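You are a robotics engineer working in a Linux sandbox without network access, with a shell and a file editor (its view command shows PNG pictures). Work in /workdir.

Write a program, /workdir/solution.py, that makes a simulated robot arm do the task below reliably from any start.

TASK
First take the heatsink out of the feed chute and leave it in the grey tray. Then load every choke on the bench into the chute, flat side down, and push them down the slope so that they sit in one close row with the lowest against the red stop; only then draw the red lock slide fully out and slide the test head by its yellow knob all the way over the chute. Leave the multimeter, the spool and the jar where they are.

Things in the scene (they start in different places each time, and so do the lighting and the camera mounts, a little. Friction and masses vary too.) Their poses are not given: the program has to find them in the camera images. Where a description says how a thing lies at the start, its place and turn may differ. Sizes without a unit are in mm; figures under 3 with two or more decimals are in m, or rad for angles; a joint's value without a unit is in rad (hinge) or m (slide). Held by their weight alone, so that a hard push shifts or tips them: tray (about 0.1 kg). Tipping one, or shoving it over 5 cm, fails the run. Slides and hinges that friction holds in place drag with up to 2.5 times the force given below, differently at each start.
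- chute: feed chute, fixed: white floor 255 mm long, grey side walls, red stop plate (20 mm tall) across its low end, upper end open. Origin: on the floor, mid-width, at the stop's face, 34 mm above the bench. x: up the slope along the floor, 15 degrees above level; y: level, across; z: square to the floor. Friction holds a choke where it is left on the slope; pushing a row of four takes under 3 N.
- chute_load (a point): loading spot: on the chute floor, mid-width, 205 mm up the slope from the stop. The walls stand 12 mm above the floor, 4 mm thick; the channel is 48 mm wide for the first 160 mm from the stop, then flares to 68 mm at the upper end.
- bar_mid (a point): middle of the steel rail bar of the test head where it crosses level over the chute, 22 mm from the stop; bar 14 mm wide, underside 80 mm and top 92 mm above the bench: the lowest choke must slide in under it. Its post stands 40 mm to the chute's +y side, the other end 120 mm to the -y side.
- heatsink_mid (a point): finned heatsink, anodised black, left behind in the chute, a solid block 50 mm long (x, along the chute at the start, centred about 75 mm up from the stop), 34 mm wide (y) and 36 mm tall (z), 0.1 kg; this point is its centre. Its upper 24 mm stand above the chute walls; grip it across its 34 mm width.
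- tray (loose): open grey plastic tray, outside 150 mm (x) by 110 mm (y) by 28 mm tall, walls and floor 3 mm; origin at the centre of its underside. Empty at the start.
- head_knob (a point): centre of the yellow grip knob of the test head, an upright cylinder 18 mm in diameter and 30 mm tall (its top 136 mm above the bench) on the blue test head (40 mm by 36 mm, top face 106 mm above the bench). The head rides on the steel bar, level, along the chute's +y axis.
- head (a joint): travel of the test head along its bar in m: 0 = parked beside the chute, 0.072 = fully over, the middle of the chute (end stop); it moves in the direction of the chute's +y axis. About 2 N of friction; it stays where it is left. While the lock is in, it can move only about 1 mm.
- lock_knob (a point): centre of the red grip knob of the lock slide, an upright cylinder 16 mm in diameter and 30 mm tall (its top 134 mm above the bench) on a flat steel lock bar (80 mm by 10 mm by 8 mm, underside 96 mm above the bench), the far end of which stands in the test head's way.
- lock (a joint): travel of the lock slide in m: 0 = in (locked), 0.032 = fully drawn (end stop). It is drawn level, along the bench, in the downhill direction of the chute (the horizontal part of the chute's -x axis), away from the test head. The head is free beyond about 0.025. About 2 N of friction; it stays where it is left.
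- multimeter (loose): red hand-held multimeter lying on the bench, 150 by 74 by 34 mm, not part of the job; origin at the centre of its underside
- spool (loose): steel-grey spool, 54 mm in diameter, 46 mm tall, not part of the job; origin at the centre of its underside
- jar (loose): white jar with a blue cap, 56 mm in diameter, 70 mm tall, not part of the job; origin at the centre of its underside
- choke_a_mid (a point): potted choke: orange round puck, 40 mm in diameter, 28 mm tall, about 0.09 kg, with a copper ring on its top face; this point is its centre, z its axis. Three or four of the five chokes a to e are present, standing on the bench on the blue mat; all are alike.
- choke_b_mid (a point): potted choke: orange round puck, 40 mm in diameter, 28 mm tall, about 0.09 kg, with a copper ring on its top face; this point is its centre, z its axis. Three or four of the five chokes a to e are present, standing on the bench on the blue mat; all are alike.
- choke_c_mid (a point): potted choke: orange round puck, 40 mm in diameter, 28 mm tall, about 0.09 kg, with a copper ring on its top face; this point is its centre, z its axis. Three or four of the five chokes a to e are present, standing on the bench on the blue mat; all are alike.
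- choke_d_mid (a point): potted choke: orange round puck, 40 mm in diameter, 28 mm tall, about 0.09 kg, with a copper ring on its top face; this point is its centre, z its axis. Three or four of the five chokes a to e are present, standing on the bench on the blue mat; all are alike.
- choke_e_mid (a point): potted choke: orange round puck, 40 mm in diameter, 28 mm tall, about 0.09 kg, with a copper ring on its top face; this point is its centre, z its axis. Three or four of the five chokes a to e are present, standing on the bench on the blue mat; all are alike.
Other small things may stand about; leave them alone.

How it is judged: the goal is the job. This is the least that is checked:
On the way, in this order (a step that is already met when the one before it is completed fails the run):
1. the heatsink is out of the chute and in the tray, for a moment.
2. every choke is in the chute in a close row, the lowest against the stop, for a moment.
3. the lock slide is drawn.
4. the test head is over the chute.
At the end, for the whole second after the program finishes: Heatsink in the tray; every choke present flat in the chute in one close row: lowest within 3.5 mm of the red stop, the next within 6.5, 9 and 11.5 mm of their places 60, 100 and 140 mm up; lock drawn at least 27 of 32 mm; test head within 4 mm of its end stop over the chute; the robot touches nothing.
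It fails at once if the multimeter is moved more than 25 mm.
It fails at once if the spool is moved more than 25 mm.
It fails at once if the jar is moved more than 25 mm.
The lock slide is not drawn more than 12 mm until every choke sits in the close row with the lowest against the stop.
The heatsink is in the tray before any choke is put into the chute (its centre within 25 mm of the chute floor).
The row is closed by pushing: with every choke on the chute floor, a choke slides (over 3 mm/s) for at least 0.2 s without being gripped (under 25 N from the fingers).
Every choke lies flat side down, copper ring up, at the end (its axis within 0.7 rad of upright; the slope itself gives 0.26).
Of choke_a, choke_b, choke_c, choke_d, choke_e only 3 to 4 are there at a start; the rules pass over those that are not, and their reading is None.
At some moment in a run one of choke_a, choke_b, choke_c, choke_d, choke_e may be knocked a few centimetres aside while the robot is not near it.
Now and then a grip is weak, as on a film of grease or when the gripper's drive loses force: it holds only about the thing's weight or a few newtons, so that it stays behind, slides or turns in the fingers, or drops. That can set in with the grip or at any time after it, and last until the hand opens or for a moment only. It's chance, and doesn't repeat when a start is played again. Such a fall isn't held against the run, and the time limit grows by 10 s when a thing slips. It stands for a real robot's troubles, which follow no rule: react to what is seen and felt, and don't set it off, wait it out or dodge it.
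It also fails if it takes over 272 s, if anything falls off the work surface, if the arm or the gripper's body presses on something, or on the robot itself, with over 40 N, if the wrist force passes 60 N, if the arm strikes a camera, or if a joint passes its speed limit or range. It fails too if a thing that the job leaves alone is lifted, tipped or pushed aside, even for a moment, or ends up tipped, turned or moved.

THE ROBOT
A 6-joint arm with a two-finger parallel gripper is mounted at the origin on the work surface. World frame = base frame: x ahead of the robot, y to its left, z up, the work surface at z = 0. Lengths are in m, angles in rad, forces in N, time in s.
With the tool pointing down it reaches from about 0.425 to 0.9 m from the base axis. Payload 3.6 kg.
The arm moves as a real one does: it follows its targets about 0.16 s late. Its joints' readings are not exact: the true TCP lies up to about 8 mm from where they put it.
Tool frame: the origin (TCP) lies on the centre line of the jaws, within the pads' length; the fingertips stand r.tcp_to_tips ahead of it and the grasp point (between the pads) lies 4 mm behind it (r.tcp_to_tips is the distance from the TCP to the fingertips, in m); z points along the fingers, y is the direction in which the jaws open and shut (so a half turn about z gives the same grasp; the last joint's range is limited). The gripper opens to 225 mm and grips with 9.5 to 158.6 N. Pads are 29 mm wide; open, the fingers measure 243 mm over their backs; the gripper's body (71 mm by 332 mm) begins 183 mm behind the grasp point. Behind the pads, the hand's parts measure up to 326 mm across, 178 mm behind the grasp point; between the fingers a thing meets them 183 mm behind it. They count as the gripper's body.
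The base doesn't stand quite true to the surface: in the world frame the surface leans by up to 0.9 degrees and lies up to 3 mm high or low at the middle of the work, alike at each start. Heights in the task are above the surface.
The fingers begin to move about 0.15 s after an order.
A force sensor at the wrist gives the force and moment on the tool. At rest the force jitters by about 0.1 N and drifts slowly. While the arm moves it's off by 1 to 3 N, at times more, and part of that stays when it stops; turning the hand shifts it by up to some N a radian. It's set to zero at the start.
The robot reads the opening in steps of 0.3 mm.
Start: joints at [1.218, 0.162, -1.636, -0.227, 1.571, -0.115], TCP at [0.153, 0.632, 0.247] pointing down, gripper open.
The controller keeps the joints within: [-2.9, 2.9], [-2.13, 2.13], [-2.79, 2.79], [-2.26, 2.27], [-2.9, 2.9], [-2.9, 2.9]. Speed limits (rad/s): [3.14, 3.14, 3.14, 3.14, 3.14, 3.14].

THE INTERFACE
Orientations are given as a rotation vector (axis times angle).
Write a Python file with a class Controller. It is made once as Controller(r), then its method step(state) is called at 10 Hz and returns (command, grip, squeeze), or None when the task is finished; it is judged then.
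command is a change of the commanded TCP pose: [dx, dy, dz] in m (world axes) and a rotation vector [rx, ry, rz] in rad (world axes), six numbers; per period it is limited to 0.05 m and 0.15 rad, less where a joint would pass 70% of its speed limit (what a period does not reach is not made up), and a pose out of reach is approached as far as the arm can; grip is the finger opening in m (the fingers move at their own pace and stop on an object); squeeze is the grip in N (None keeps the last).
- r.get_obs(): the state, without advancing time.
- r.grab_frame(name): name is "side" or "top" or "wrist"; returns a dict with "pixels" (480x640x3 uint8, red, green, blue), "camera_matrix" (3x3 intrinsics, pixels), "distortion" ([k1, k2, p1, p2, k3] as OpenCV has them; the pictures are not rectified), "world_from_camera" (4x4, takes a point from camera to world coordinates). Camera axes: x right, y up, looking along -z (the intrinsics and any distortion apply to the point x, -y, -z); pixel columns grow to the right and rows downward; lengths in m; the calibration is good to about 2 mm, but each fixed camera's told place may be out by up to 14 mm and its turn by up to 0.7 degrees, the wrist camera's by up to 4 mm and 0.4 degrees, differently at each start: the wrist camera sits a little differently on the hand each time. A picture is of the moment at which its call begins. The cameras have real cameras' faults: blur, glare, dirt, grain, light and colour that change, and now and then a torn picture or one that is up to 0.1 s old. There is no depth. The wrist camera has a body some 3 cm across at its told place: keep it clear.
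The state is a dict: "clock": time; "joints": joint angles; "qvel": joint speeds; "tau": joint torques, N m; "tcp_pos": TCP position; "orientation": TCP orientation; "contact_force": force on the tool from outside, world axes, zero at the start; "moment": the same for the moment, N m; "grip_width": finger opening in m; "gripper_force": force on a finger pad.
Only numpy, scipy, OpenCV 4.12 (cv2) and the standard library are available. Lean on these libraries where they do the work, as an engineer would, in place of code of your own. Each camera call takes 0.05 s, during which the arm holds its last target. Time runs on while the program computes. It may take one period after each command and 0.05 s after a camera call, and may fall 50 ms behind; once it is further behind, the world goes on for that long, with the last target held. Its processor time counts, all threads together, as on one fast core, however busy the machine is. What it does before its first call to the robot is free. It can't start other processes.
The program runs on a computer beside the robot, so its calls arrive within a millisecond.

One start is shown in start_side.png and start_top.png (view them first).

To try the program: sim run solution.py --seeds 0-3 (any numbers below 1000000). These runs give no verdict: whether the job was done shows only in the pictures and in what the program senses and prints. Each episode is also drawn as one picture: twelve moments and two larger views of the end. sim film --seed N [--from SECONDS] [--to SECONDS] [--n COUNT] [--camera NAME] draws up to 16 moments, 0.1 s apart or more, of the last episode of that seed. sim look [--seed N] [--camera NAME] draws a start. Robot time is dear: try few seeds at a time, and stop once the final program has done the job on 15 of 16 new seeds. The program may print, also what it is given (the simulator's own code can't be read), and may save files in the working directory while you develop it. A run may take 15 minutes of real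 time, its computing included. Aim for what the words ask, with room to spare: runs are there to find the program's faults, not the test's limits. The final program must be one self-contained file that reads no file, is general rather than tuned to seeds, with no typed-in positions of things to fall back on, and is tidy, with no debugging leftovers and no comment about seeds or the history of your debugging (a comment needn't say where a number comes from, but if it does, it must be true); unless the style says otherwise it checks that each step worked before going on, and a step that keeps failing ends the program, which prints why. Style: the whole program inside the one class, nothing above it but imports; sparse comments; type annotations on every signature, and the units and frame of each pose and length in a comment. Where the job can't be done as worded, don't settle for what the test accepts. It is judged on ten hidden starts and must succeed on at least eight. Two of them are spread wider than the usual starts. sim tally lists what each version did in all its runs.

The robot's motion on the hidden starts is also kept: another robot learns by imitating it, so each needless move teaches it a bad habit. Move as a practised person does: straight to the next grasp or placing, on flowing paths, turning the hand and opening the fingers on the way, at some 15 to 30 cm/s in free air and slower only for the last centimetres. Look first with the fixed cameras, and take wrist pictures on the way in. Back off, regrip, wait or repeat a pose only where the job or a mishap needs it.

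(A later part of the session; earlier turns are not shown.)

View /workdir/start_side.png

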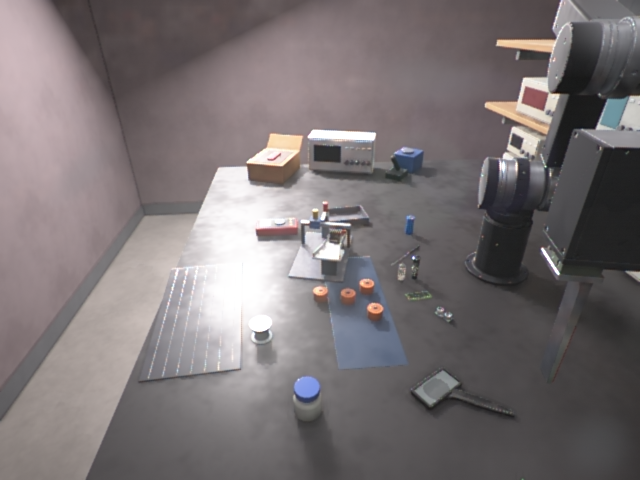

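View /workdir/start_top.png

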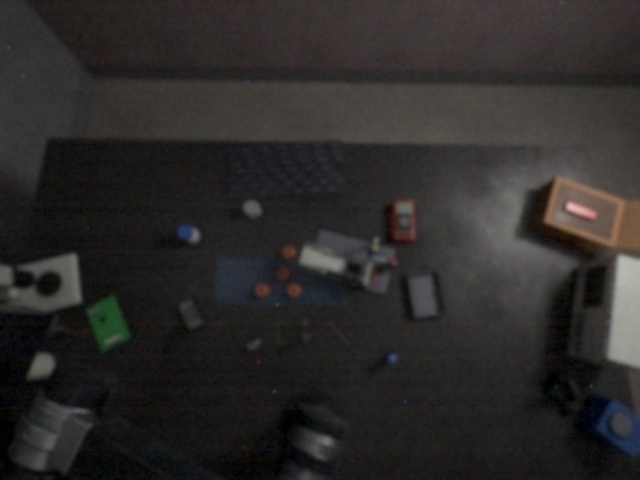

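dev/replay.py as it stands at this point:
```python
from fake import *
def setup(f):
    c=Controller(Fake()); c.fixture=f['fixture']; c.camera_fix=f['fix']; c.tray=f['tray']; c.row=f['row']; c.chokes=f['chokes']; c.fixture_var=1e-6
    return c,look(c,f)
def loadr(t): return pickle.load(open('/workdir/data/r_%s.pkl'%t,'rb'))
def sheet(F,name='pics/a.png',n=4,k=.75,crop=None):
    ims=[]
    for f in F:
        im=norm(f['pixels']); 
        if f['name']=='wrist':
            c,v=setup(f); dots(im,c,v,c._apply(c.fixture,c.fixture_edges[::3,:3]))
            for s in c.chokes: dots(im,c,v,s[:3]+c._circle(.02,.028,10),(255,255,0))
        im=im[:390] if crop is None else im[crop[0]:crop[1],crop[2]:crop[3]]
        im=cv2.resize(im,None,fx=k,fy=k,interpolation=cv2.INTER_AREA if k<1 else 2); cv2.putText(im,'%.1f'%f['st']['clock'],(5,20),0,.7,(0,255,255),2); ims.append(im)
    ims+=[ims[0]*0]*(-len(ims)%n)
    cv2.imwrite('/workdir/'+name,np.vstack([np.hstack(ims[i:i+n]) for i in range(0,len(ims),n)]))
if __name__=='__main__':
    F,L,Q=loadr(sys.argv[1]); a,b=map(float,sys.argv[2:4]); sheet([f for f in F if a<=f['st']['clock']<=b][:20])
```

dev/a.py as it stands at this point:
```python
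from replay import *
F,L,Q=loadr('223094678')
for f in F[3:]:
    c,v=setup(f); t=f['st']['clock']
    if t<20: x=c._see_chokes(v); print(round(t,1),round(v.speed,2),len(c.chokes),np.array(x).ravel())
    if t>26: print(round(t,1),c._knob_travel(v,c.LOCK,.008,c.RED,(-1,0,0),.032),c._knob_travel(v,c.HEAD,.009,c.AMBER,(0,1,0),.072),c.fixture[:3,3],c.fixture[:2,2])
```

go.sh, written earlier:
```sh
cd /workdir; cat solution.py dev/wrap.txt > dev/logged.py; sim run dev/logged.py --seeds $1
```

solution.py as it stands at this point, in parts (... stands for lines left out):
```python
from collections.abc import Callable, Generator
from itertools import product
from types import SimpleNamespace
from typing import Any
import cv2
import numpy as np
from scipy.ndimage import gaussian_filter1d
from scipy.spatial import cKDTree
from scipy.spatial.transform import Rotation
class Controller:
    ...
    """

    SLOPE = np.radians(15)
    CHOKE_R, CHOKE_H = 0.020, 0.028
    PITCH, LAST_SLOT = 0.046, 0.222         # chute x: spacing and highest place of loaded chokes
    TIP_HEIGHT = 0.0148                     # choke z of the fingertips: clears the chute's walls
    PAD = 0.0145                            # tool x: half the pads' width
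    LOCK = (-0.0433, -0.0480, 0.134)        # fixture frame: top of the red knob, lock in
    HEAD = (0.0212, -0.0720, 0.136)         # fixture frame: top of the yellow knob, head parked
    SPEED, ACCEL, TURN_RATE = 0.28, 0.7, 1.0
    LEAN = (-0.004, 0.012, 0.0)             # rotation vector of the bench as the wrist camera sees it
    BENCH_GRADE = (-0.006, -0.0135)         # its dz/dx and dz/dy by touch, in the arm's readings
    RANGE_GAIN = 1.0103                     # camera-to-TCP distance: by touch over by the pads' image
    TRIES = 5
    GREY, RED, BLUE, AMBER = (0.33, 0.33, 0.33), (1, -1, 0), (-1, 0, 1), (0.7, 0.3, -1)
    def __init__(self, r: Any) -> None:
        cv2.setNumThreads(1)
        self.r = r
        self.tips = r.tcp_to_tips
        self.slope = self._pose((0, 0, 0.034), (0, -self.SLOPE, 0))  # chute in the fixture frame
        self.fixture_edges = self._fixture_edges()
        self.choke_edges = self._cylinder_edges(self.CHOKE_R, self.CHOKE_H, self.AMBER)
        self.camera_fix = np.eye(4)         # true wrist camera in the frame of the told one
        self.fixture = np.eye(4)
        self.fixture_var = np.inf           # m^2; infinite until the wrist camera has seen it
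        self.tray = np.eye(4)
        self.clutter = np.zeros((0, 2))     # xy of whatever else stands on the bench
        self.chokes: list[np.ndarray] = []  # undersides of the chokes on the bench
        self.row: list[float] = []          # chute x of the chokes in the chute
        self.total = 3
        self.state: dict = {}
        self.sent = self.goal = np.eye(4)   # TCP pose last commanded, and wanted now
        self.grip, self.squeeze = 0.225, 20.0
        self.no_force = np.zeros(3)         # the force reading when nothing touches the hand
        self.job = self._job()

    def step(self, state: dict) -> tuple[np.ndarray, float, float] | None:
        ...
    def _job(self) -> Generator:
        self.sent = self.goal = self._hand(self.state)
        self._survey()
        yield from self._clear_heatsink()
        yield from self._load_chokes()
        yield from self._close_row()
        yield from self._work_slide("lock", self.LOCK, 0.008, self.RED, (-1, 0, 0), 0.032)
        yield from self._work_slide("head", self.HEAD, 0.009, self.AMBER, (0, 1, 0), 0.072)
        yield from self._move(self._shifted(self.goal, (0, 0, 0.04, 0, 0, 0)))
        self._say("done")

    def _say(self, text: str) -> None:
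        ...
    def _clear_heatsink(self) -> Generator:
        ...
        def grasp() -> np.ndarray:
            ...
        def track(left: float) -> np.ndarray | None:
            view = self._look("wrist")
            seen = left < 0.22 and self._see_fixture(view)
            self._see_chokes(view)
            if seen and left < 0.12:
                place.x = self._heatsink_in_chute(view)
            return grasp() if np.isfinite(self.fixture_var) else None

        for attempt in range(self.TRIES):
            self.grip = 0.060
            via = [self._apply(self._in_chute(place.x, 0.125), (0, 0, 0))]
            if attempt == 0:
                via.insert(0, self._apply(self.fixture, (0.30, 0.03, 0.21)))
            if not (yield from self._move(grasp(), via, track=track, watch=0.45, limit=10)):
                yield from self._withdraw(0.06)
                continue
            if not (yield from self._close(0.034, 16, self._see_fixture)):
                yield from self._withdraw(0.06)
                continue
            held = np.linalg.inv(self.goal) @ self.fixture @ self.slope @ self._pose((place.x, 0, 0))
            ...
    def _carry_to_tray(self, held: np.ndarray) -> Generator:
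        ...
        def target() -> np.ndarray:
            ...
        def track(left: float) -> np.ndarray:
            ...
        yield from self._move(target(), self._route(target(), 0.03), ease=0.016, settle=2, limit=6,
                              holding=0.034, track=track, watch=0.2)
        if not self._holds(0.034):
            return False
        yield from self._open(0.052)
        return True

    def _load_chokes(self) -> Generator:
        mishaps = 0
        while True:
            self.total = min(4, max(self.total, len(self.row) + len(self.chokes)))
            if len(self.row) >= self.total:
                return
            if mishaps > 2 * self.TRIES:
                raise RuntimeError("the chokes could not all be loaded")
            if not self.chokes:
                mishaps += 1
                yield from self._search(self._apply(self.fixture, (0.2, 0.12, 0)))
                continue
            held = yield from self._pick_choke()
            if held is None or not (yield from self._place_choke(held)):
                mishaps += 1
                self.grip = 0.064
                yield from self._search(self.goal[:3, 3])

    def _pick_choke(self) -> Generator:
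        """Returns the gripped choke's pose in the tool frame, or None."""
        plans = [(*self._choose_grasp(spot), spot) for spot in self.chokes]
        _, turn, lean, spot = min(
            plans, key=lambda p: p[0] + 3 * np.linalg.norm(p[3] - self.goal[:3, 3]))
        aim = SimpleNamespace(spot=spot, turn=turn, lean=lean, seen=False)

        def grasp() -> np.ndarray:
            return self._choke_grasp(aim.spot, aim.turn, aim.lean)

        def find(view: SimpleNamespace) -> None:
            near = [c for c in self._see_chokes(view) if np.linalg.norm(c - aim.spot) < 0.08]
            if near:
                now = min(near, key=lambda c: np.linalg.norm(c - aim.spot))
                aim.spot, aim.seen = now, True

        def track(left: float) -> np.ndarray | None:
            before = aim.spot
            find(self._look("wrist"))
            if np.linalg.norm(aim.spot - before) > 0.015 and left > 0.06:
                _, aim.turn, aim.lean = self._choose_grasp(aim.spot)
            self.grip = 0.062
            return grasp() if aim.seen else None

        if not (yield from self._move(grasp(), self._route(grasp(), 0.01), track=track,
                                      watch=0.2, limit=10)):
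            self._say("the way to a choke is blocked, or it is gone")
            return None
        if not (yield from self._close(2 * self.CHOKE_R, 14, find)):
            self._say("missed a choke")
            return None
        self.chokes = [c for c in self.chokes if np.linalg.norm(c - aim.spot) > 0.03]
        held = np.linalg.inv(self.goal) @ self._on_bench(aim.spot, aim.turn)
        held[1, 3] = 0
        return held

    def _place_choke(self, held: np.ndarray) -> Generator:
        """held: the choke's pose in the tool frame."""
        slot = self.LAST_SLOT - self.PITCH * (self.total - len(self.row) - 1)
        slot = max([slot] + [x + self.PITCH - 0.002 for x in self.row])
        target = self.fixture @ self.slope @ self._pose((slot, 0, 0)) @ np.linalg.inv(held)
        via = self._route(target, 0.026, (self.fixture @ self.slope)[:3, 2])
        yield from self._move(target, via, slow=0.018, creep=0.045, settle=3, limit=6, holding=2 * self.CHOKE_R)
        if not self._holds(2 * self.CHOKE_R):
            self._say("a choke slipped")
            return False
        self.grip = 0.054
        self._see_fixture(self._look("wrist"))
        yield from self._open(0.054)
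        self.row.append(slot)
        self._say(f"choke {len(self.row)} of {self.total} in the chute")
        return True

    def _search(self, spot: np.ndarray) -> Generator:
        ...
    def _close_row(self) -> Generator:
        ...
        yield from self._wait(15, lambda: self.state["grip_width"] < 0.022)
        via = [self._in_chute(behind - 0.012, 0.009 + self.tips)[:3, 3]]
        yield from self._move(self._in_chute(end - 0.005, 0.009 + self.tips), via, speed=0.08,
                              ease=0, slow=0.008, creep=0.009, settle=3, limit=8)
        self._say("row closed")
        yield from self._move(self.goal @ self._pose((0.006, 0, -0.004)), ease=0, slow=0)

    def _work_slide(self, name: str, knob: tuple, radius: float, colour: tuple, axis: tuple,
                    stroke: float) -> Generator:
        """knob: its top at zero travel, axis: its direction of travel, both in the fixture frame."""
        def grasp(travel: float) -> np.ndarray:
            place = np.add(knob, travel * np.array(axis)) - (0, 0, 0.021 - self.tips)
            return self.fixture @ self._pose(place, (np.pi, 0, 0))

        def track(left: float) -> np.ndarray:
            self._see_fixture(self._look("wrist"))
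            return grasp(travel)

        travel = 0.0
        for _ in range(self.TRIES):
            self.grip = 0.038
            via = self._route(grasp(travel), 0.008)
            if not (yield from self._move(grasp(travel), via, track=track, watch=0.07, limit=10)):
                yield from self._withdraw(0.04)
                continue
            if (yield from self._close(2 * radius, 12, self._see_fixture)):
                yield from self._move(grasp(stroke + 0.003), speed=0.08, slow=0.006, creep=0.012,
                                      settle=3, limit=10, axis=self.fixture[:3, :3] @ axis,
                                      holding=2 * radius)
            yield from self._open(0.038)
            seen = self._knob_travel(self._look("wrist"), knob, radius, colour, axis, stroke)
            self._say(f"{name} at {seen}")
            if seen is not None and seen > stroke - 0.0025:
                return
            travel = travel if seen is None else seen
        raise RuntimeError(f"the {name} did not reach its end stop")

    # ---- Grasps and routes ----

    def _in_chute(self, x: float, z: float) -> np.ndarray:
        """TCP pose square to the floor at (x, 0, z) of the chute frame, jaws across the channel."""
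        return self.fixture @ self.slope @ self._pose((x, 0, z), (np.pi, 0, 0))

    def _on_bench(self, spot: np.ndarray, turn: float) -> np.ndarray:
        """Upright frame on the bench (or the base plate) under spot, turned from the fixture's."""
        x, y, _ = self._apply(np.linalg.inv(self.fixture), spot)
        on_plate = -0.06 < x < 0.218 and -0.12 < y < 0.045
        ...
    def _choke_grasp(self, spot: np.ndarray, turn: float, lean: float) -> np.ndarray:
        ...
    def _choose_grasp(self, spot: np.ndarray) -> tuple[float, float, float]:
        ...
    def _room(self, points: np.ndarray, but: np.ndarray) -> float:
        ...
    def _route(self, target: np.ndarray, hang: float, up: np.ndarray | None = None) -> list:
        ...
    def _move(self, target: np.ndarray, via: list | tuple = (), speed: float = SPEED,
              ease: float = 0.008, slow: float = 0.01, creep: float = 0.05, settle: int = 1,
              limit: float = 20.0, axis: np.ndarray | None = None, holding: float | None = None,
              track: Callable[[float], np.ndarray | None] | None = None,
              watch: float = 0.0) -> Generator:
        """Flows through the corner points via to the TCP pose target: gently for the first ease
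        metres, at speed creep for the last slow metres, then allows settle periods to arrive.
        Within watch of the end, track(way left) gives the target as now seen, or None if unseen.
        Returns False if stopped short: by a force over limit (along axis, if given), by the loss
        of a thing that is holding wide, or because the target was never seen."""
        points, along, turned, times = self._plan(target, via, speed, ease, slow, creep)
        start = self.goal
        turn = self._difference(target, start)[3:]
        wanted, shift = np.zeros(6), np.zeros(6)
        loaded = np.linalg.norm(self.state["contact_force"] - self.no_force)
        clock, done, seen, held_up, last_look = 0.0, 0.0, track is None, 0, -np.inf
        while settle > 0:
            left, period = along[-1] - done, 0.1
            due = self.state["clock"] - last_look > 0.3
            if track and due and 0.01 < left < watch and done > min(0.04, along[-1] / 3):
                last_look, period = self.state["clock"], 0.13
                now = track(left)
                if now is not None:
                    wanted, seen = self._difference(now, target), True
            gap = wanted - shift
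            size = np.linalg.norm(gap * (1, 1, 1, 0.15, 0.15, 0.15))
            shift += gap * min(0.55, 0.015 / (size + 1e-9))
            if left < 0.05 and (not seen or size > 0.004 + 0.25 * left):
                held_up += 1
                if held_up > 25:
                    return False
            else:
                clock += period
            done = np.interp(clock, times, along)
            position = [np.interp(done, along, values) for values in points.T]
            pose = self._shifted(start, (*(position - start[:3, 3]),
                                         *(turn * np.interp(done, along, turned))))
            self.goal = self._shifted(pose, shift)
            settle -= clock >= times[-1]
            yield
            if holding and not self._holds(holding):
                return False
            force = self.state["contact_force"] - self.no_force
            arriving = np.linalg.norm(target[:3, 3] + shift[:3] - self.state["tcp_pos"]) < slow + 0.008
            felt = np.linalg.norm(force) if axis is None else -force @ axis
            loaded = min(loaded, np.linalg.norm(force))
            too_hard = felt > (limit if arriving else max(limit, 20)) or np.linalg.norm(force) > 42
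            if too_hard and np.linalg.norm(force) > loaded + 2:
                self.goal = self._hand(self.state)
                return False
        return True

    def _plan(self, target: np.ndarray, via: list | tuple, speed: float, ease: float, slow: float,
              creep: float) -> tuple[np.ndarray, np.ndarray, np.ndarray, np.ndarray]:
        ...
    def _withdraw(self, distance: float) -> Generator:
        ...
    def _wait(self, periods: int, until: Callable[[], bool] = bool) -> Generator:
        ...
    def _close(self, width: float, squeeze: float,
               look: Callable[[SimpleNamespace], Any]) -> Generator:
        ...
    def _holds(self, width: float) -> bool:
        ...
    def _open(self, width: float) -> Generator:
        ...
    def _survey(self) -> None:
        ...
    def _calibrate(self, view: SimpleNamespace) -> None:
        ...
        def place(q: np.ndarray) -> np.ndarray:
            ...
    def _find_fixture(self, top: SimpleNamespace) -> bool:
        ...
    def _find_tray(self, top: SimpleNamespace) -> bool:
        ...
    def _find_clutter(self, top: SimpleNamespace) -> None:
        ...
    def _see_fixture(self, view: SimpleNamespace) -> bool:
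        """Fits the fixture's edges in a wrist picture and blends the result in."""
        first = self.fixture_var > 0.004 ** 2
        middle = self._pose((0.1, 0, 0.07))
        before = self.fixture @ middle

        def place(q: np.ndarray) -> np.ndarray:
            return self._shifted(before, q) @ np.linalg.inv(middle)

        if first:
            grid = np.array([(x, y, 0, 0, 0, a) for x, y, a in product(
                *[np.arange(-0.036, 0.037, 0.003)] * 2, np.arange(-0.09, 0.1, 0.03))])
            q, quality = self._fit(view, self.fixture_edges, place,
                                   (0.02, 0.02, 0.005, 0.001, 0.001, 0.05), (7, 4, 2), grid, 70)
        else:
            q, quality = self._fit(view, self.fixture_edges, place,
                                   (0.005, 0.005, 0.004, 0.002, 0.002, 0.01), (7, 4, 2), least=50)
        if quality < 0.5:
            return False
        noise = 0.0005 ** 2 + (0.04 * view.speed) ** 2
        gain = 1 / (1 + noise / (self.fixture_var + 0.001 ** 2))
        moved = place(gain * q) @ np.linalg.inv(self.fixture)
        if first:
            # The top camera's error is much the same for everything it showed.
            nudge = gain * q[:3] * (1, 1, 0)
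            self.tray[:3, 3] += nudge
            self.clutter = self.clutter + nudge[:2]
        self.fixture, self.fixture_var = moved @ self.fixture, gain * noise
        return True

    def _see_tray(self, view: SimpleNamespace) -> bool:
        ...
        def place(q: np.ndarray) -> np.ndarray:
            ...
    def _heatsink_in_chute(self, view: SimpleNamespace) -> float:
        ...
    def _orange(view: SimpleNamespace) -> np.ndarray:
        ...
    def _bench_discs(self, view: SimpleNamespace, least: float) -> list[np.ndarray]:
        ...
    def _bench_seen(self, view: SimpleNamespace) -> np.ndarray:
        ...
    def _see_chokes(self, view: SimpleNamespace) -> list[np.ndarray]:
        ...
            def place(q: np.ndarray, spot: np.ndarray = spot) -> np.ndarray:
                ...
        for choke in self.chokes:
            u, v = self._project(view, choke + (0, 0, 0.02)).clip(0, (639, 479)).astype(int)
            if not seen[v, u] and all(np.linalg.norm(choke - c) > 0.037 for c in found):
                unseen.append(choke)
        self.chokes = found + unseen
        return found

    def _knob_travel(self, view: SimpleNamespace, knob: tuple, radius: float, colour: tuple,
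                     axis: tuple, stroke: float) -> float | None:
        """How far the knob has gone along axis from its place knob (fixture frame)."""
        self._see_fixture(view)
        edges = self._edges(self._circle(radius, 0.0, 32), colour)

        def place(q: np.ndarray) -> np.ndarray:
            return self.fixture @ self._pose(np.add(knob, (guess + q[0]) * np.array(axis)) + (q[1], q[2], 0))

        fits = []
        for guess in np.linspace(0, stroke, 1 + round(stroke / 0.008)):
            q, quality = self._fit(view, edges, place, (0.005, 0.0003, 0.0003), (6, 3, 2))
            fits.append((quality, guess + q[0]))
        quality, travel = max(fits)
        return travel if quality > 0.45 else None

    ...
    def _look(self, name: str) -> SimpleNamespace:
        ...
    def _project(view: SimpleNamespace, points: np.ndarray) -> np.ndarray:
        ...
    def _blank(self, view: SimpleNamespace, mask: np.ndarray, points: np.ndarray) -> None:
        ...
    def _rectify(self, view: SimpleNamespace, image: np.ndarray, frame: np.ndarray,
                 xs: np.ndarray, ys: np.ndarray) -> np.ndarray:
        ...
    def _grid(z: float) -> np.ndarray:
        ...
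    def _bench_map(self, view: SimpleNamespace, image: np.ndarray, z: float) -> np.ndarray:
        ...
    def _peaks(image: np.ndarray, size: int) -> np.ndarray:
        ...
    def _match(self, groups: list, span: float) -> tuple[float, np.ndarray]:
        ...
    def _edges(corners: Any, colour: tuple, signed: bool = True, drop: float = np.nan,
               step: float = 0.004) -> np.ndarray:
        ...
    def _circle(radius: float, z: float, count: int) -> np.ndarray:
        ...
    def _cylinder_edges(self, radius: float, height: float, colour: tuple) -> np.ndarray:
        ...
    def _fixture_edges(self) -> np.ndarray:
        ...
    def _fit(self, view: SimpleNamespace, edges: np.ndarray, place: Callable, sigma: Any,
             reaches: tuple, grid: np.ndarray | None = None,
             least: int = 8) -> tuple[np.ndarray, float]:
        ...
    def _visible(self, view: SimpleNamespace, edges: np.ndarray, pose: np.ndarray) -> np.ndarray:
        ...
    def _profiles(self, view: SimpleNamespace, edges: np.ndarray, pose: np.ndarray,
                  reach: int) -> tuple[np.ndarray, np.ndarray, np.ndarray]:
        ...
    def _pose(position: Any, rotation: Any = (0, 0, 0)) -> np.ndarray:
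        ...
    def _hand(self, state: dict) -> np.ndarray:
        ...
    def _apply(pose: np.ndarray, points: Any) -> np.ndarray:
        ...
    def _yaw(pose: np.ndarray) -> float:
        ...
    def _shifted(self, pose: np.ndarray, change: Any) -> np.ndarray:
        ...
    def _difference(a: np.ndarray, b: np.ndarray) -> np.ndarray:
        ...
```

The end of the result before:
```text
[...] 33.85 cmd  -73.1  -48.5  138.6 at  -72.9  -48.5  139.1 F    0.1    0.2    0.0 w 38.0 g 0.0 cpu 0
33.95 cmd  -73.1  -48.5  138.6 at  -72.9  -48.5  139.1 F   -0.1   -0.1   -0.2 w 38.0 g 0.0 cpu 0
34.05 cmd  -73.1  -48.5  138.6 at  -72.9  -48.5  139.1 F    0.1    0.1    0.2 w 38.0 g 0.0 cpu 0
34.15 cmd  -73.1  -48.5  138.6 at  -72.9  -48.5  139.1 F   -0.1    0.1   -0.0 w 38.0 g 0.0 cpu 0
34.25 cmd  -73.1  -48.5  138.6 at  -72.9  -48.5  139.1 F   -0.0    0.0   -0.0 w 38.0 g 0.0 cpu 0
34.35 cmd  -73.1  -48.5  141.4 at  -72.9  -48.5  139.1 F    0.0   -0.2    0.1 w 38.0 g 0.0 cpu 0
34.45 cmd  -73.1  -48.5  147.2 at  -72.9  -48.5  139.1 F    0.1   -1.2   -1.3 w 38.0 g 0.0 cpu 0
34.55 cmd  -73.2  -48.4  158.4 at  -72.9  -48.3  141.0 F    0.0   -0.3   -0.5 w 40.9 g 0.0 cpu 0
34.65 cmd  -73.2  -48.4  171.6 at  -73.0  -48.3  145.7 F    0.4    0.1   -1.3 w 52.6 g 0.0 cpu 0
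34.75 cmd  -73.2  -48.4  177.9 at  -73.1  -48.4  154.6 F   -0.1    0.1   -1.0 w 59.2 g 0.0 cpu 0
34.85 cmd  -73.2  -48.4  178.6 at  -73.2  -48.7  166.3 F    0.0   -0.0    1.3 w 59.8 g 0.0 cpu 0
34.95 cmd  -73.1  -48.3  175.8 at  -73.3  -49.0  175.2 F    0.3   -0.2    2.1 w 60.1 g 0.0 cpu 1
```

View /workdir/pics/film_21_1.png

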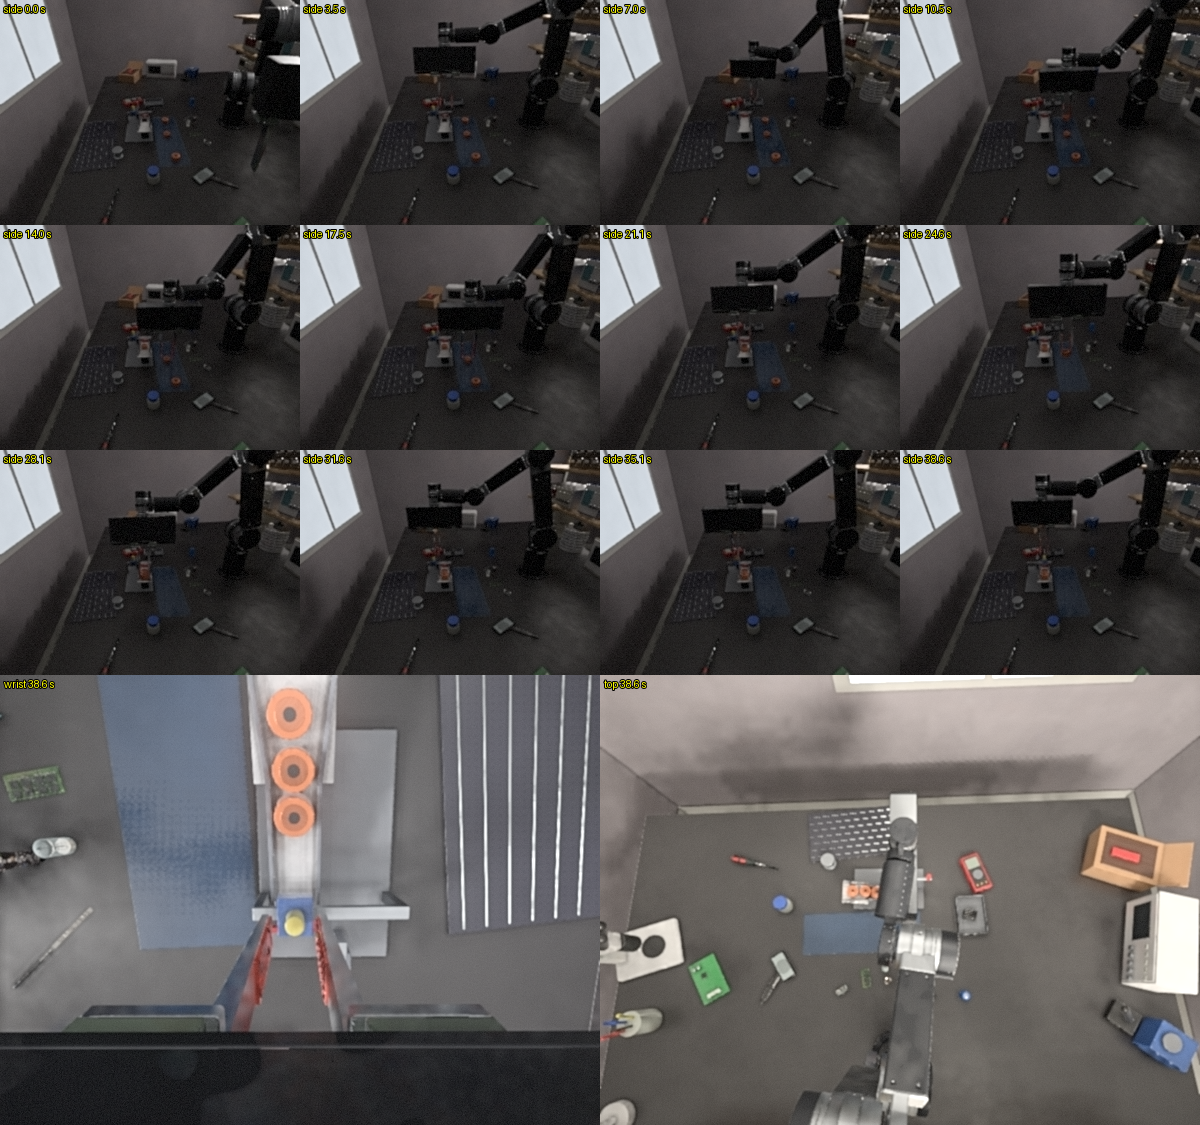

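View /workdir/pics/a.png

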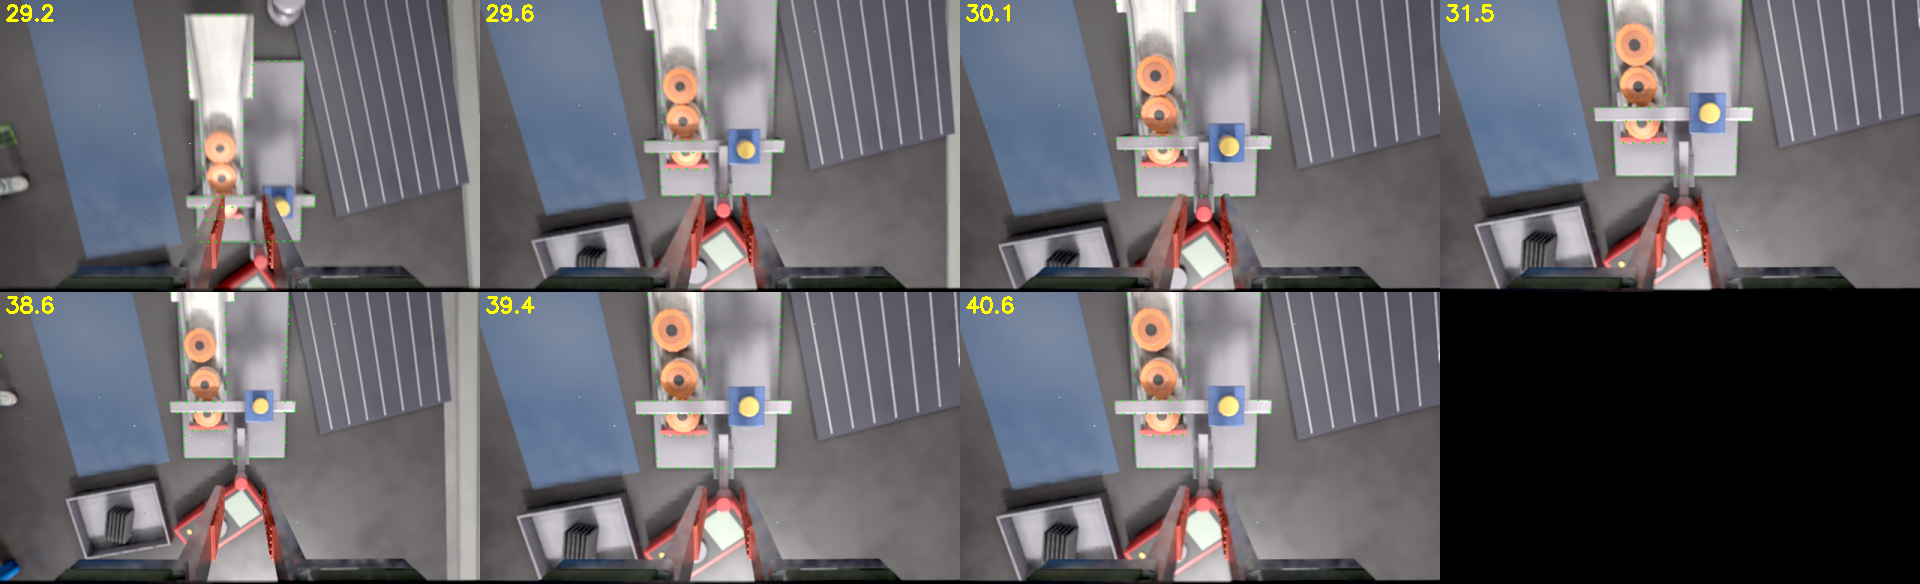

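```bash
cd /workdir; cat > dev/a.py <<'E'
from replay import *
rows=[]
for tag in ('223461995','223462014','223462108'):
    F,L,Q=loadr(tag); ims=[]
    G=[f for f in F if f['name']=='wrist' and abs(f['st']['grip_width']-.034)<.006 and f['st']['tcp_pos'][2]>.1 and f['st']['clock']>25]
    for f in G[:7]:
        c,v=setup(f); c._see_fixture(v)
        print(tag,f['st']['clock'],c._knob_travel(v,c.LOCK,.008,c.RED,(-1,0,0),.032))
        two=[]
        for z in(.104,.134):
            im=c._rectify(v,norm(f['pixels']),c.fixture@c._pose((0,0,z)),np.arange(-.1,.05,.0004),np.arange(-.025,-.07,-.0004))
            for x in np.arange(-.1,.05,.01): cv2.line(im,(round((x+.1)/.0004),0),(round((x+.1)/.0004),45 if abs(x)>1e-4 else 100),(0,255,0))
            two.append(im)
        ims.append(np.hstack(two))
    ims+=[ims[0]*0]*(7-len(ims)); rows.append(np.vstack(ims))
cv2.imwrite('pics/a.png',np.hstack(rows))
E
python3 dev/a.py
```

View /workdir/pics/a.png

```text
223461995 29.25 8.409923722460226e-05
223461995 29.6 0.00047100728365028497
223461995 30.15 0.0005303295696562546
223461995 31.5 0.029243858534218892
223461995 38.65 0.029024337784672033
223461995 39.4 0.029260173728904458
223461995 40.65 0.029223172238715133
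223462014 28.6333 None
223462014 33.5833 -0.000728611552703198
223462014 33.9333 -0.00022554060366514225
223462014 34.4833 0.0001656844986254103
223462014 35.9333 0.029644236003444013
223462014 36.6833 0.030147739447948664
223462014 37.0333 None
223462108 29.6 None
223462108 34.95 0.001631848501375763
223462108 35.3 0.0017493063802712944
223462108 35.85 0.0019005963413234565
223462108 37.3 0.030232618955538547
223462108 38.05 0.03136625639509935
223462108 38.4 0.016027591259500686
```

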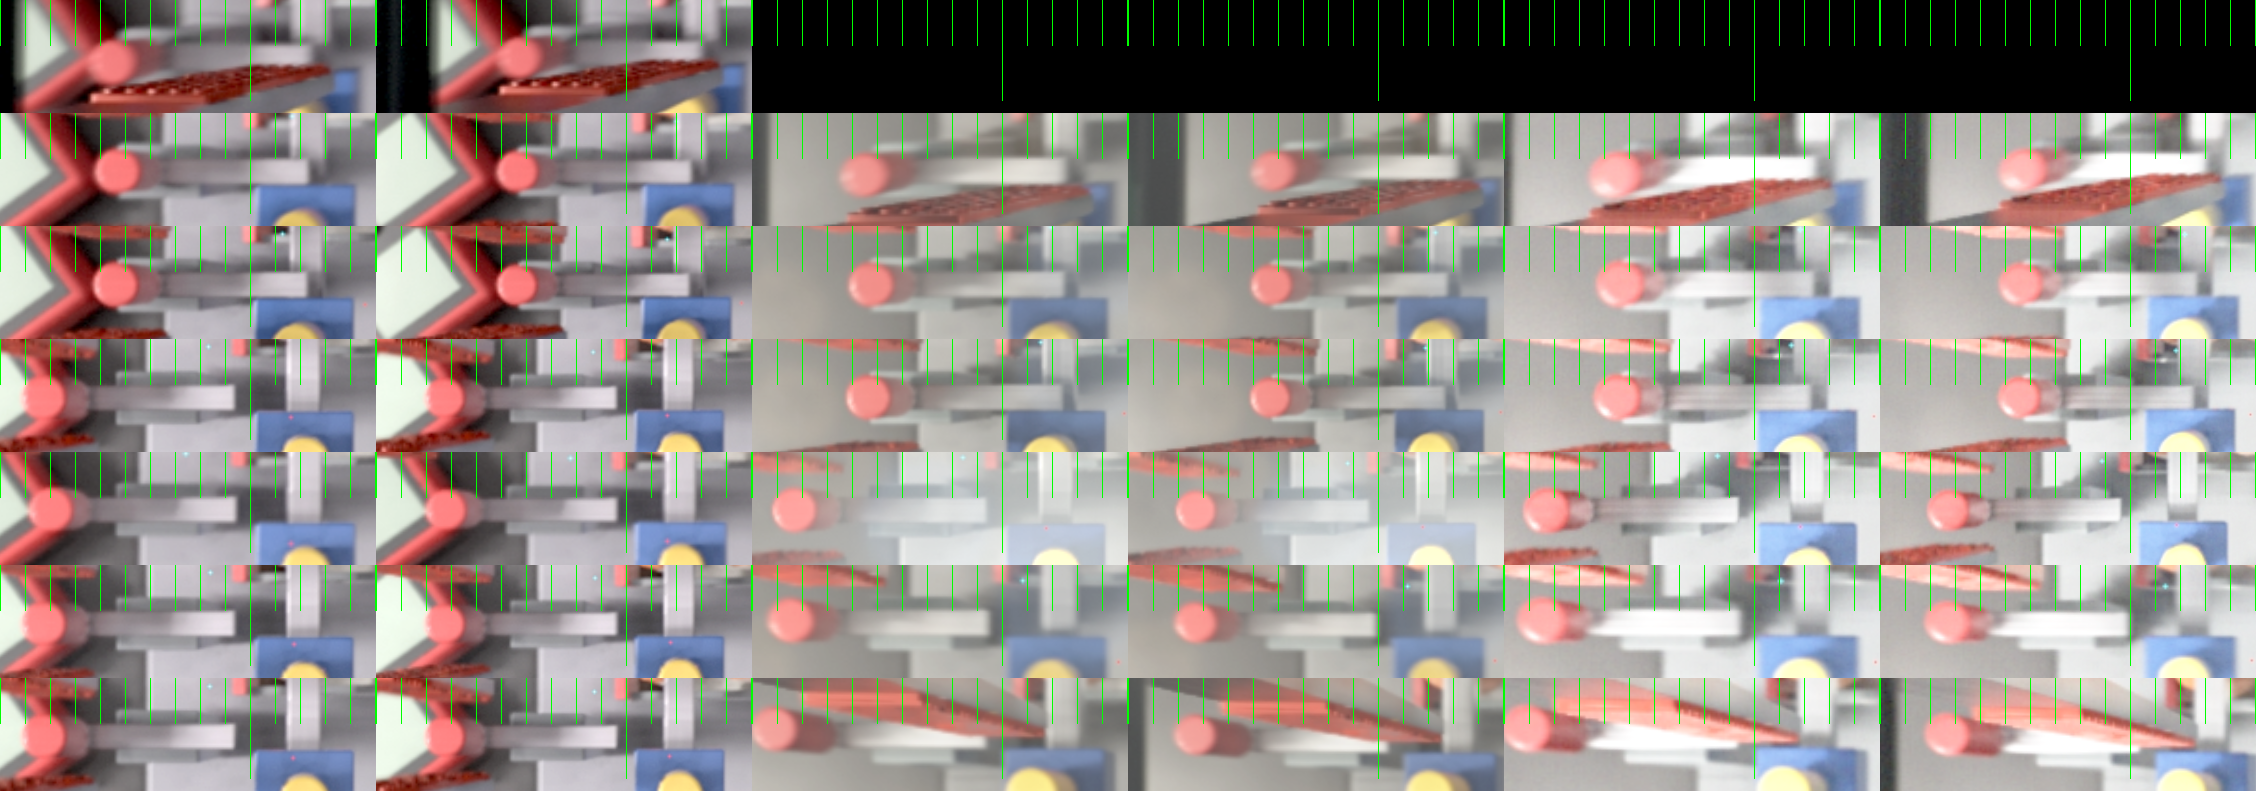

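```bash
cd /workdir; python3 - <<'E'
s=open('solution.py').read()
def rep(a,b):
    global s
    assert s.count(a)>=1,a
    s=s.replace(a,b)
def block(a,b,new):
    global s
    i=s.index(a); j=s.index(b,i); s=s[:i]+new+s[j:]
rep("(-0.0433, -0.0480, 0.134)","(-0.0410, -0.0480, 0.134)")
rep("""        yield from self._load_chokes()
        yield from self._close_row()
""","""        yield from self._fill_chute()
""")
rep("""        self.total = 3
""","""        self.askew: list[np.ndarray] = []   # chute xy of chokes that lie on it but not in it
        self.total = 3
""")
rep("""        self.tray = np.eye(4)
""","""        self.levelled = False               # its height and lean are settled
        self.tray = np.eye(4)
""")
rep("""            held = np.linalg.inv(self.goal) @ self.fixture @ self.slope @ self._pose((place.x""","""            self.levelled = True
            held = np.linalg.inv(self.goal) @ self.fixture @ self.slope @ self._pose((place.x""")
rep("""            q, quality = self._fit(view, self.fixture_edges, place,
                                   (0.005, 0.005, 0.004, 0.002, 0.002, 0.01), (7, 4, 2), least=50)""","""            upright = (1e-5,) * 3 if self.levelled else (0.004, 0.002, 0.002)
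            q, quality = self._fit(view, self.fixture_edges, place, (0.003, 0.003, *upright, 0.005),
                                   (7, 4, 2), least=50)""")
block("    def _load_chokes(","    def _pick_choke(",'''    def _fill_chute(self) -> Generator:
        mishaps = 0
        while mishaps <= 2 * self.TRIES:
            known = len(self.row) + len(self.askew) + len(self.chokes)
            self.total = min(4, max(self.total, known))
            room = self.LAST_SLOT - self.PITCH * (self.total - len(self.row))
            if self.askew:
                held = yield from self._pick_askew()
                worked = held is not None and (yield from self._place_choke(held))
            elif len(self.row) >= self.total:
                worked = yield from self._push_row(None)
                if worked:
                    self._say("row closed")
                    return
            elif self.row and max(self.row) > room + 0.012:
                worked = yield from self._push_row(room)
            elif self.chokes:
                held = yield from self._pick_choke()
                worked = held is not None and (yield from self._place_choke(held))
            else:
                worked = False
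            if not worked:
                mishaps += 1
                yield from self._take_stock()
        raise RuntimeError("the chokes could not all be brought into a close row")

''')
block("    def _place_choke(","    def _work_slide(",'''    def _pick_askew(self) -> Generator:
        """Grips a choke that rests on a wall or on another choke; returns as _pick_choke."""
        x, y = self.askew.pop()
        stacked = any(abs(x - other) < 0.034 for other in self.row)
        target = self._in_chute(x, (0.031 if stacked else 0.018) + self.tips, y)
        self.grip = 0.07
        if not (yield from self._move(target, self._route(target, 0.02), slow=0.03, creep=0.03, limit=6)):
            return None
        if not (yield from self._close(2 * self.CHOKE_R, 14, self._see_fixture)):
            return None
        return self._pose((0, 0, self.TIP_HEIGHT + self.tips), (np.pi, 0, 0))

    def _place_choke(self, held: np.ndarray) -> Generator:
        """held: the choke's pose in the tool frame."""
        slot = self.LAST_SLOT - self.PITCH * (self.total - len(self.row) - 1)
        while any(abs(slot - x) < self.PITCH - 0.0035 for x in self.row):
            slot += 0.001
        if slot > 0.24:
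            slot = min(self.row) - self.PITCH
        chute = self.fixture @ self.slope
        target = chute @ self._pose((slot, 0, 0.0005)) @ np.linalg.inv(held)
        yield from self._move(target, self._route(target, 0.026, chute[:3, 2]), slow=0.018,
                              creep=0.045, settle=3, limit=6, holding=2 * self.CHOKE_R)
        if not self._holds(2 * self.CHOKE_R):
            self._say("a choke slipped")
            return False
        seated = np.linalg.norm(self.state["tcp_pos"] - target[:3, 3]) < 0.007
        self.grip = 0.056
        yield
        self._see_fixture(self._look("wrist"))
        yield from self._open(0.056)
        if not seated:
            self._say("a choke touched down early")
            return False
        self.row.append(slot)
        self._say(f"choke {len(self.row)} of {self.total} in the chute")
        return True

    def _take_stock(self) -> Generator:
        """After a mishap, looks from ever wider viewpoints until every choke is accounted for."""
        self.grip = 0.066
        here = self.goal[:3, 3]
        near = self.goal @ self._pose((0, 0, -max(0.0, 0.085 - here[2])))
        if self._apply(np.linalg.inv(self.fixture), here)[1] < 0.06 and here[2] < 0.13:
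            near = self.goal @ self._pose((0, 0, -0.05))
        yield from self._move(near, slow=0, settle=3)
        yield from self._wait(8, lambda: self.state["grip_width"] > 0.055)
        self._see_chokes(self._look("wrist"))
        if self.chokes and len(self.chokes) + len(self.row) >= self.total:
            return
        for x, y in ((0.11, 0), (0.33, 0.08), (-0.12, 0.05), (0.11, 0)):
            target = self.fixture @ self._pose((x, y, 0.2), (np.pi, 0, 0))
            yield from self._move(target, self._route(target, 0.01)[:1], slow=0, settle=3)
            view = self._look("wrist")
            self._see_chokes(view)
            if y == 0 and self._see_fixture(view):
                self._see_row(view)
            if len(self.chokes) + len(self.row) + len(self.askew) >= self.total:
                return

    def _push_row(self, top: float | None) -> Generator:
        """Pushes the row down until its highest choke is at chute x top, or, if None, until
        it is felt to be closed against the stop."""
        reach = self.CHOKE_R + self.PAD
        closed = 2 * self.CHOKE_R * len(self.row) + self.PAD
        behind = self._in_chute(max(self.row) + reach + 0.01, 0.022 + self.tips)
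        if self._apply(np.linalg.inv(behind), self.goal[:3, 3])[2] > -0.002:
            via = [self._apply(self.goal, (0, 0, -0.016))]
        else:
            via = self._route(behind, 0.01)
        if not (yield from self._move(behind, via, slow=0)):
            return False
        self.grip = 0.004
        yield from self._wait(15, lambda: self.state["grip_width"] < 0.035)
        via = [self._apply(behind, (-0.008, 0, 0.011))]
        end = self._in_chute(closed - 0.007 if top is None else top + reach, 0.01 + self.tips)
        free = yield from self._move(end, via, speed=0.08, ease=0, slow=0.009 * (top is None),
                                     creep=0.012, settle=3, limit=7)
        x = self._apply(np.linalg.inv(self.fixture @ self.slope), self.state["tcp_pos"])[0]
        self.row = [min(s, x - reach - 2 * self.CHOKE_R * i) for i, s in enumerate(sorted(self.row)[::-1])]
        yield from self._move(self.goal @ self._pose((0.004, 0, -0.003)), ease=0, slow=0)
        return free if top is not None else not free and -0.006 < x - closed < 0.0035

''')
block("            if (yield from self._close(2 * radius","        raise RuntimeError(f\"the {name}",'''            at_stop = False
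            if (yield from self._close(2 * radius, 12, self._see_fixture)):
                way = self.fixture[:3, :3] @ axis
                free = yield from self._move(grasp(stroke + 0.008), speed=0.08, slow=0.011, creep=0.014,
                                             settle=3, limit=10, axis=way, holding=2 * radius)
                short = (grasp(stroke)[:3, 3] - self.state["tcp_pos"]) @ way
                at_stop = not free and self._holds(2 * radius) and short < 0.0025
            yield from self._open(0.038)
            if not at_stop:
                yield from self._wait(2)
                seen = self._knob_travel(self._look("wrist"), knob, radius, colour, axis, stroke)
                self._say(f"the {name}'s end stop was not felt")
                travel = travel if seen is None else seen
            if at_stop or travel > stroke - 0.002:
                self._say(f"{name} at its end stop")
                return
''')
rep("""            via = self._route(grasp(travel), 0.008)
""","""            beside = np.linalg.norm(grasp(travel)[:3, 3] - self.goal[:3, 3]) < 0.035 and name == "lock"
            via = [] if beside else self._route(grasp(travel), 0.008)
""")
rep("""            if track and due and 0.01 < left < watch and done > min(0.04, along[-1] / 3):
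""","""            in_sight = 0.01 < left < watch and done > min(0.04, along[-1] / 3)
            if track and due and (in_sight or held_up and not seen):
""")
rep('''    def _in_chute(self, x: float, z: float) -> np.ndarray:
        """TCP pose square to the floor at (x, 0, z) of the chute frame, jaws across the channel."""
        return self.fixture @ self.slope @ self._pose((x, 0, z), (np.pi, 0, 0))''','''    def _in_chute(self, x: float, z: float, y: float = 0.0) -> np.ndarray:
        """TCP pose square to the floor at (x, y, z) of the chute frame, jaws across the channel."""
        return self.fixture @ self.slope @ self._pose((x, y, z), (np.pi, 0, 0))''')
rep("""    def _knob_travel(""",'''    def _see_row(self, view: SimpleNamespace) -> None:
        """Lists the chokes in the chute anew from a wrist picture that shows its length."""
        xs, ys = np.arange(0.0, 0.29, 0.001), np.arange(-0.06, 0.0605, 0.001)
        tops = self.fixture @ self.slope @ self._pose((0, 0, self.CHOKE_H))
        cover = self._rectify(view, self._orange(view) * view.free, tops, xs, ys)
        radius = np.hypot(*np.mgrid[-20:21, -20:21]) * 0.001
        face, hole = (radius > 0.007) & (radius < 0.019), radius < 0.0045
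        score = cv2.filter2D(cover, -1, face / face.sum() - 0.5 * hole / hole.sum())
        score[:, xs < 0.05] = score[abs(ys) > 0.035] = 0
        self.row, self.askew = [x for x in self.row if x < 0.05], []
        while score.max() > 0.16:
            row, column = np.unravel_index(score.argmax(), score.shape)
            x, y = xs[column], ys[row]
            cv2.circle(score, (int(column), int(row)), 30, 0, -1)
            play = np.interp(x, (0.16, 0.255), (0.004, 0.014)) + 0.002
            if abs(y) < play and all(abs(x - other) > 0.036 for other in self.row):
                self.row.append(x)
            else:
                self.askew.append(np.array((x, y)))

    def _knob_travel(''')
open('solution.py','w').write(s)
s=open('dev/wrap.txt').read()
s=s.replace("    def _fit(","""    def _say(s,t):
        if 'slip' in t: t+=' at %s g %s'%((s._apply(np.linalg.inv(s.fixture),s.state['tcp_pos'])*1e3).round(),[round(l['gripper_force']) for l in s.log[-12:]])
        if 'end stop' in t or 'row' in t: t+=' at %s'%((s._apply(np.linalg.inv(s.fixture@(s.slope if 'row' in t else np.eye(4))),s.state['tcp_pos'])*1e3).round(1))
        Base._say(s,t)
    def _see_row(s,v):
        Base._see_row(s,v); print('   row',np.round(s.row,3),'askew',s.askew,'bench',len(s.chokes))
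    def _fit(""")
open('dev/wrap.txt','w').write(s)
E
rm data/r_*; bash dev/go.sh 1-8
```

```text
seed 1: ran (36.29 s, 0.14 s of it while the program computed)
  peaks (forces smoothed over 0.04 s; joint_speed as a share of its limit): {'wrist_N': 24.94, 'joint_speed': 0.38}
  printed:
      0.0 s  found the chute, the tray and 3 chokes
      7.5 s  heatsink in the tray
     12.4 s  choke 1 of 3 in the chute
     17.2 s  choke 2 of 3 in the chute
     23.8 s  choke 3 of 3 in the chute
     27.4 s  row closed at [132.5  -0.3  18.6]
     30.7 s  lock at its end stop at [-72.8 -48.6 121.4]
     34.3 s  head at its end stop at [2.220e+01 1.000e-01 1.228e+02]
     35.0 s  done
    log 223639870
seed 2: ran (41.4 s, 0.15 s of it while the program computed)
  peaks (forces smoothed over 0.04 s; joint_speed as a share of its limit): {'wrist_N': 23.92, 'joint_speed': 0.36}
  printed:
      0.0 s  found the chute, the tray and 4 chokes
      8.0 s  heatsink in the tray
     12.8 s  choke 1 of 4 in the chute
     17.4 s  choke 2 of 4 in the chute
     22.9 s  choke 3 of 4 in the chute
     29.1 s  choke 4 of 4 in the chute
     32.4 s  row closed at [172.2  -0.5  20.3]
     35.9 s  lock at its end stop at [-73.4 -48.6 120.1]
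     39.4 s  head at its end stop at [ 21.6   0.4 122.4]
     40.1 s  done
    log 223639708
seed 3: ran (36.83 s, 0.13 s of it while the program computed)
  peaks (forces smoothed over 0.04 s; joint_speed as a share of its limit): {'wrist_N': 24.44, 'joint_speed': 0.36}
  printed:
      0.0 s  found the chute, the tray and 3 chokes
      7.7 s  heatsink in the tray
     12.6 s  choke 1 of 3 in the chute
     18.1 s  choke 2 of 3 in the chute
     24.3 s  choke 3 of 3 in the chute
     28.0 s  row closed at [133.1  -0.8  20.1]
     31.3 s  lock at its end stop at [-71.5 -48.7 121.9]
     34.8 s  head at its end stop at [ 21.6   0.4 121.9]
     35.5 s  done
    log 223639664
seed 4: ran (41.03 s, 0.13 s of it while the program computed)
  peaks (forces smoothed over 0.04 s; joint_speed as a share of its limit): {'wrist_N': 24.39, 'joint_speed': 0.35}
  printed:
      0.0 s  found the chute, the tray and 3 chokes
      7.7 s  heatsink in the tray
     14.3 s  choke 1 of 3 in the chute
     17.7 s  a choke slipped at [334. 189.  45.] g [0, 0, 0, 0, 0, 0, 0, 14, 14, 11, 11, 10]
     23.3 s  choke 2 of 3 in the chute
     28.5 s  choke 3 of 3 in the chute
     32.3 s  row closed at [132.9  -0.6  20.3]
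     35.5 s  lock at its end stop at [-72.4 -48.7 120.1]
     39.0 s  head at its end stop at [ 21.6   0.3 122.6]
     39.7 s  done
    log 223639888
seed 5: ran (37.84 s, 0.14 s of it while the program computed)
  peaks (forces smoothed over 0.04 s; joint_speed as a share of its limit): {'wrist_N': 24.98, 'joint_speed': 0.36}
  printed:
      0.0 s  found the chute, the tray and 3 chokes
      7.7 s  heatsink in the tray
     12.7 s  choke 1 of 3 in the chute
     18.5 s  choke 2 of 3 in the chute
     25.1 s  choke 3 of 3 in the chute
     28.9 s  row closed at [132.2  -0.7  20.1]
     32.3 s  lock at its end stop at [-74.1 -48.5 121.6]
     35.8 s  head at its end stop at [ 21.9   0.3 122.8]
     36.5 s  done
    log 223680156
seed 6: ran (57.93 s, 0.17 s of it while the program computed)
  peaks (forces smoothed over 0.04 s; joint_speed as a share of its limit): {'wrist_N': 26.82, 'joint_speed': 0.36}
  printed:
      0.0 s  found the chute, the tray and 4 chokes
      7.8 s  heatsink in the tray
     14.2 s  choke 1 of 3 in the chute
     22.1 s  a choke touched down early
       row [0.09  0.135] askew [] bench 1
     31.7 s  choke 3 of 4 in the chute
     38.3 s  choke 4 of 4 in the chute
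     41.7 s  row closed at [169.7  -0.2  18.6]
     45.2 s  lock at its end stop at [-74.6 -48.1 121.1]
     48.2 s  the head's end stop was not felt at [ 22.3 -18.7 119.3]
     50.3 s  the head's end stop was not felt at [ 21.4 -19.8 121.1]
     52.4 s  the head's end stop was not felt at [ 21.8 -20.  121.1]
     54.5 s  the head's end stop was not felt at [ 22.4 -20.1 121.1]
     56.6 s  the head's end stop was not felt at [ 22.3 -20.1 121.1]
    Giving up at 56.6 s: the head did not reach its end stop
    log 223684251
seed 7: ran (44.98 s, 0.13 s of it while the program computed)
  peaks (forces smoothed over 0.04 s; joint_speed as a share of its limit): {'wrist_N': 24.72, 'joint_speed': 0.35}
  printed:
      0.0 s  found the chute, the tray and 4 chokes
      7.9 s  heatsink in the tray
     13.0 s  choke 1 of 3 in the chute
     18.8 s  choke 2 of 3 in the chute
     26.8 s  choke 3 of 4 in the chute
     32.7 s  choke 4 of 4 in the chute
     36.0 s  row closed at [172.6  -0.7  20.3]
     39.4 s  lock at its end stop at [-73.1 -48.2 121.7]
     43.0 s  head at its end stop at [ 22.1   0.6 122.5]
     43.7 s  done
    log 223689918
seed 8: ran (34.89 s, 0.14 s of it while the program computed)
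  peaks (forces smoothed over 0.04 s; joint_speed as a share of its limit): {'wrist_N': 22.39, 'joint_speed': 0.4}
  printed:
      0.0 s  found the chute, the tray and 3 chokes
      8.0 s  heatsink in the tray
     12.9 s  choke 1 of 3 in the chute
     17.4 s  choke 2 of 3 in the chute
     22.3 s  choke 3 of 3 in the chute
     25.9 s  row closed at [132.1   1.   17.5]
     29.3 s  the lock's end stop was not felt at [-71.  -48.1 121.2]
     29.3 s  lock at its end stop at [-71.  -48.1 121.2]
     32.9 s  head at its end stop at [ 23.2   0.2 122.3]
     33.6 s  done
    log 223692301
seed 1 drawn, picture: /workdir/pics/film_29_1.png
seed 2 drawn, picture: /workdir/pics/film_29_2.png
seed 3 drawn, picture: /workdir/pics/film_29_3.png
seed 4 drawn, picture: /workdir/pics/film_29_4.png
seed 5 drawn, picture: /workdir/pics/film_29_5.png
seed 6 drawn, picture: /workdir/pics/film_29_6.png
seed 7 drawn, picture: /workdir/pics/film_29_7.png
seed 8 drawn, picture: /workdir/pics/film_29_8.png
8 run
```

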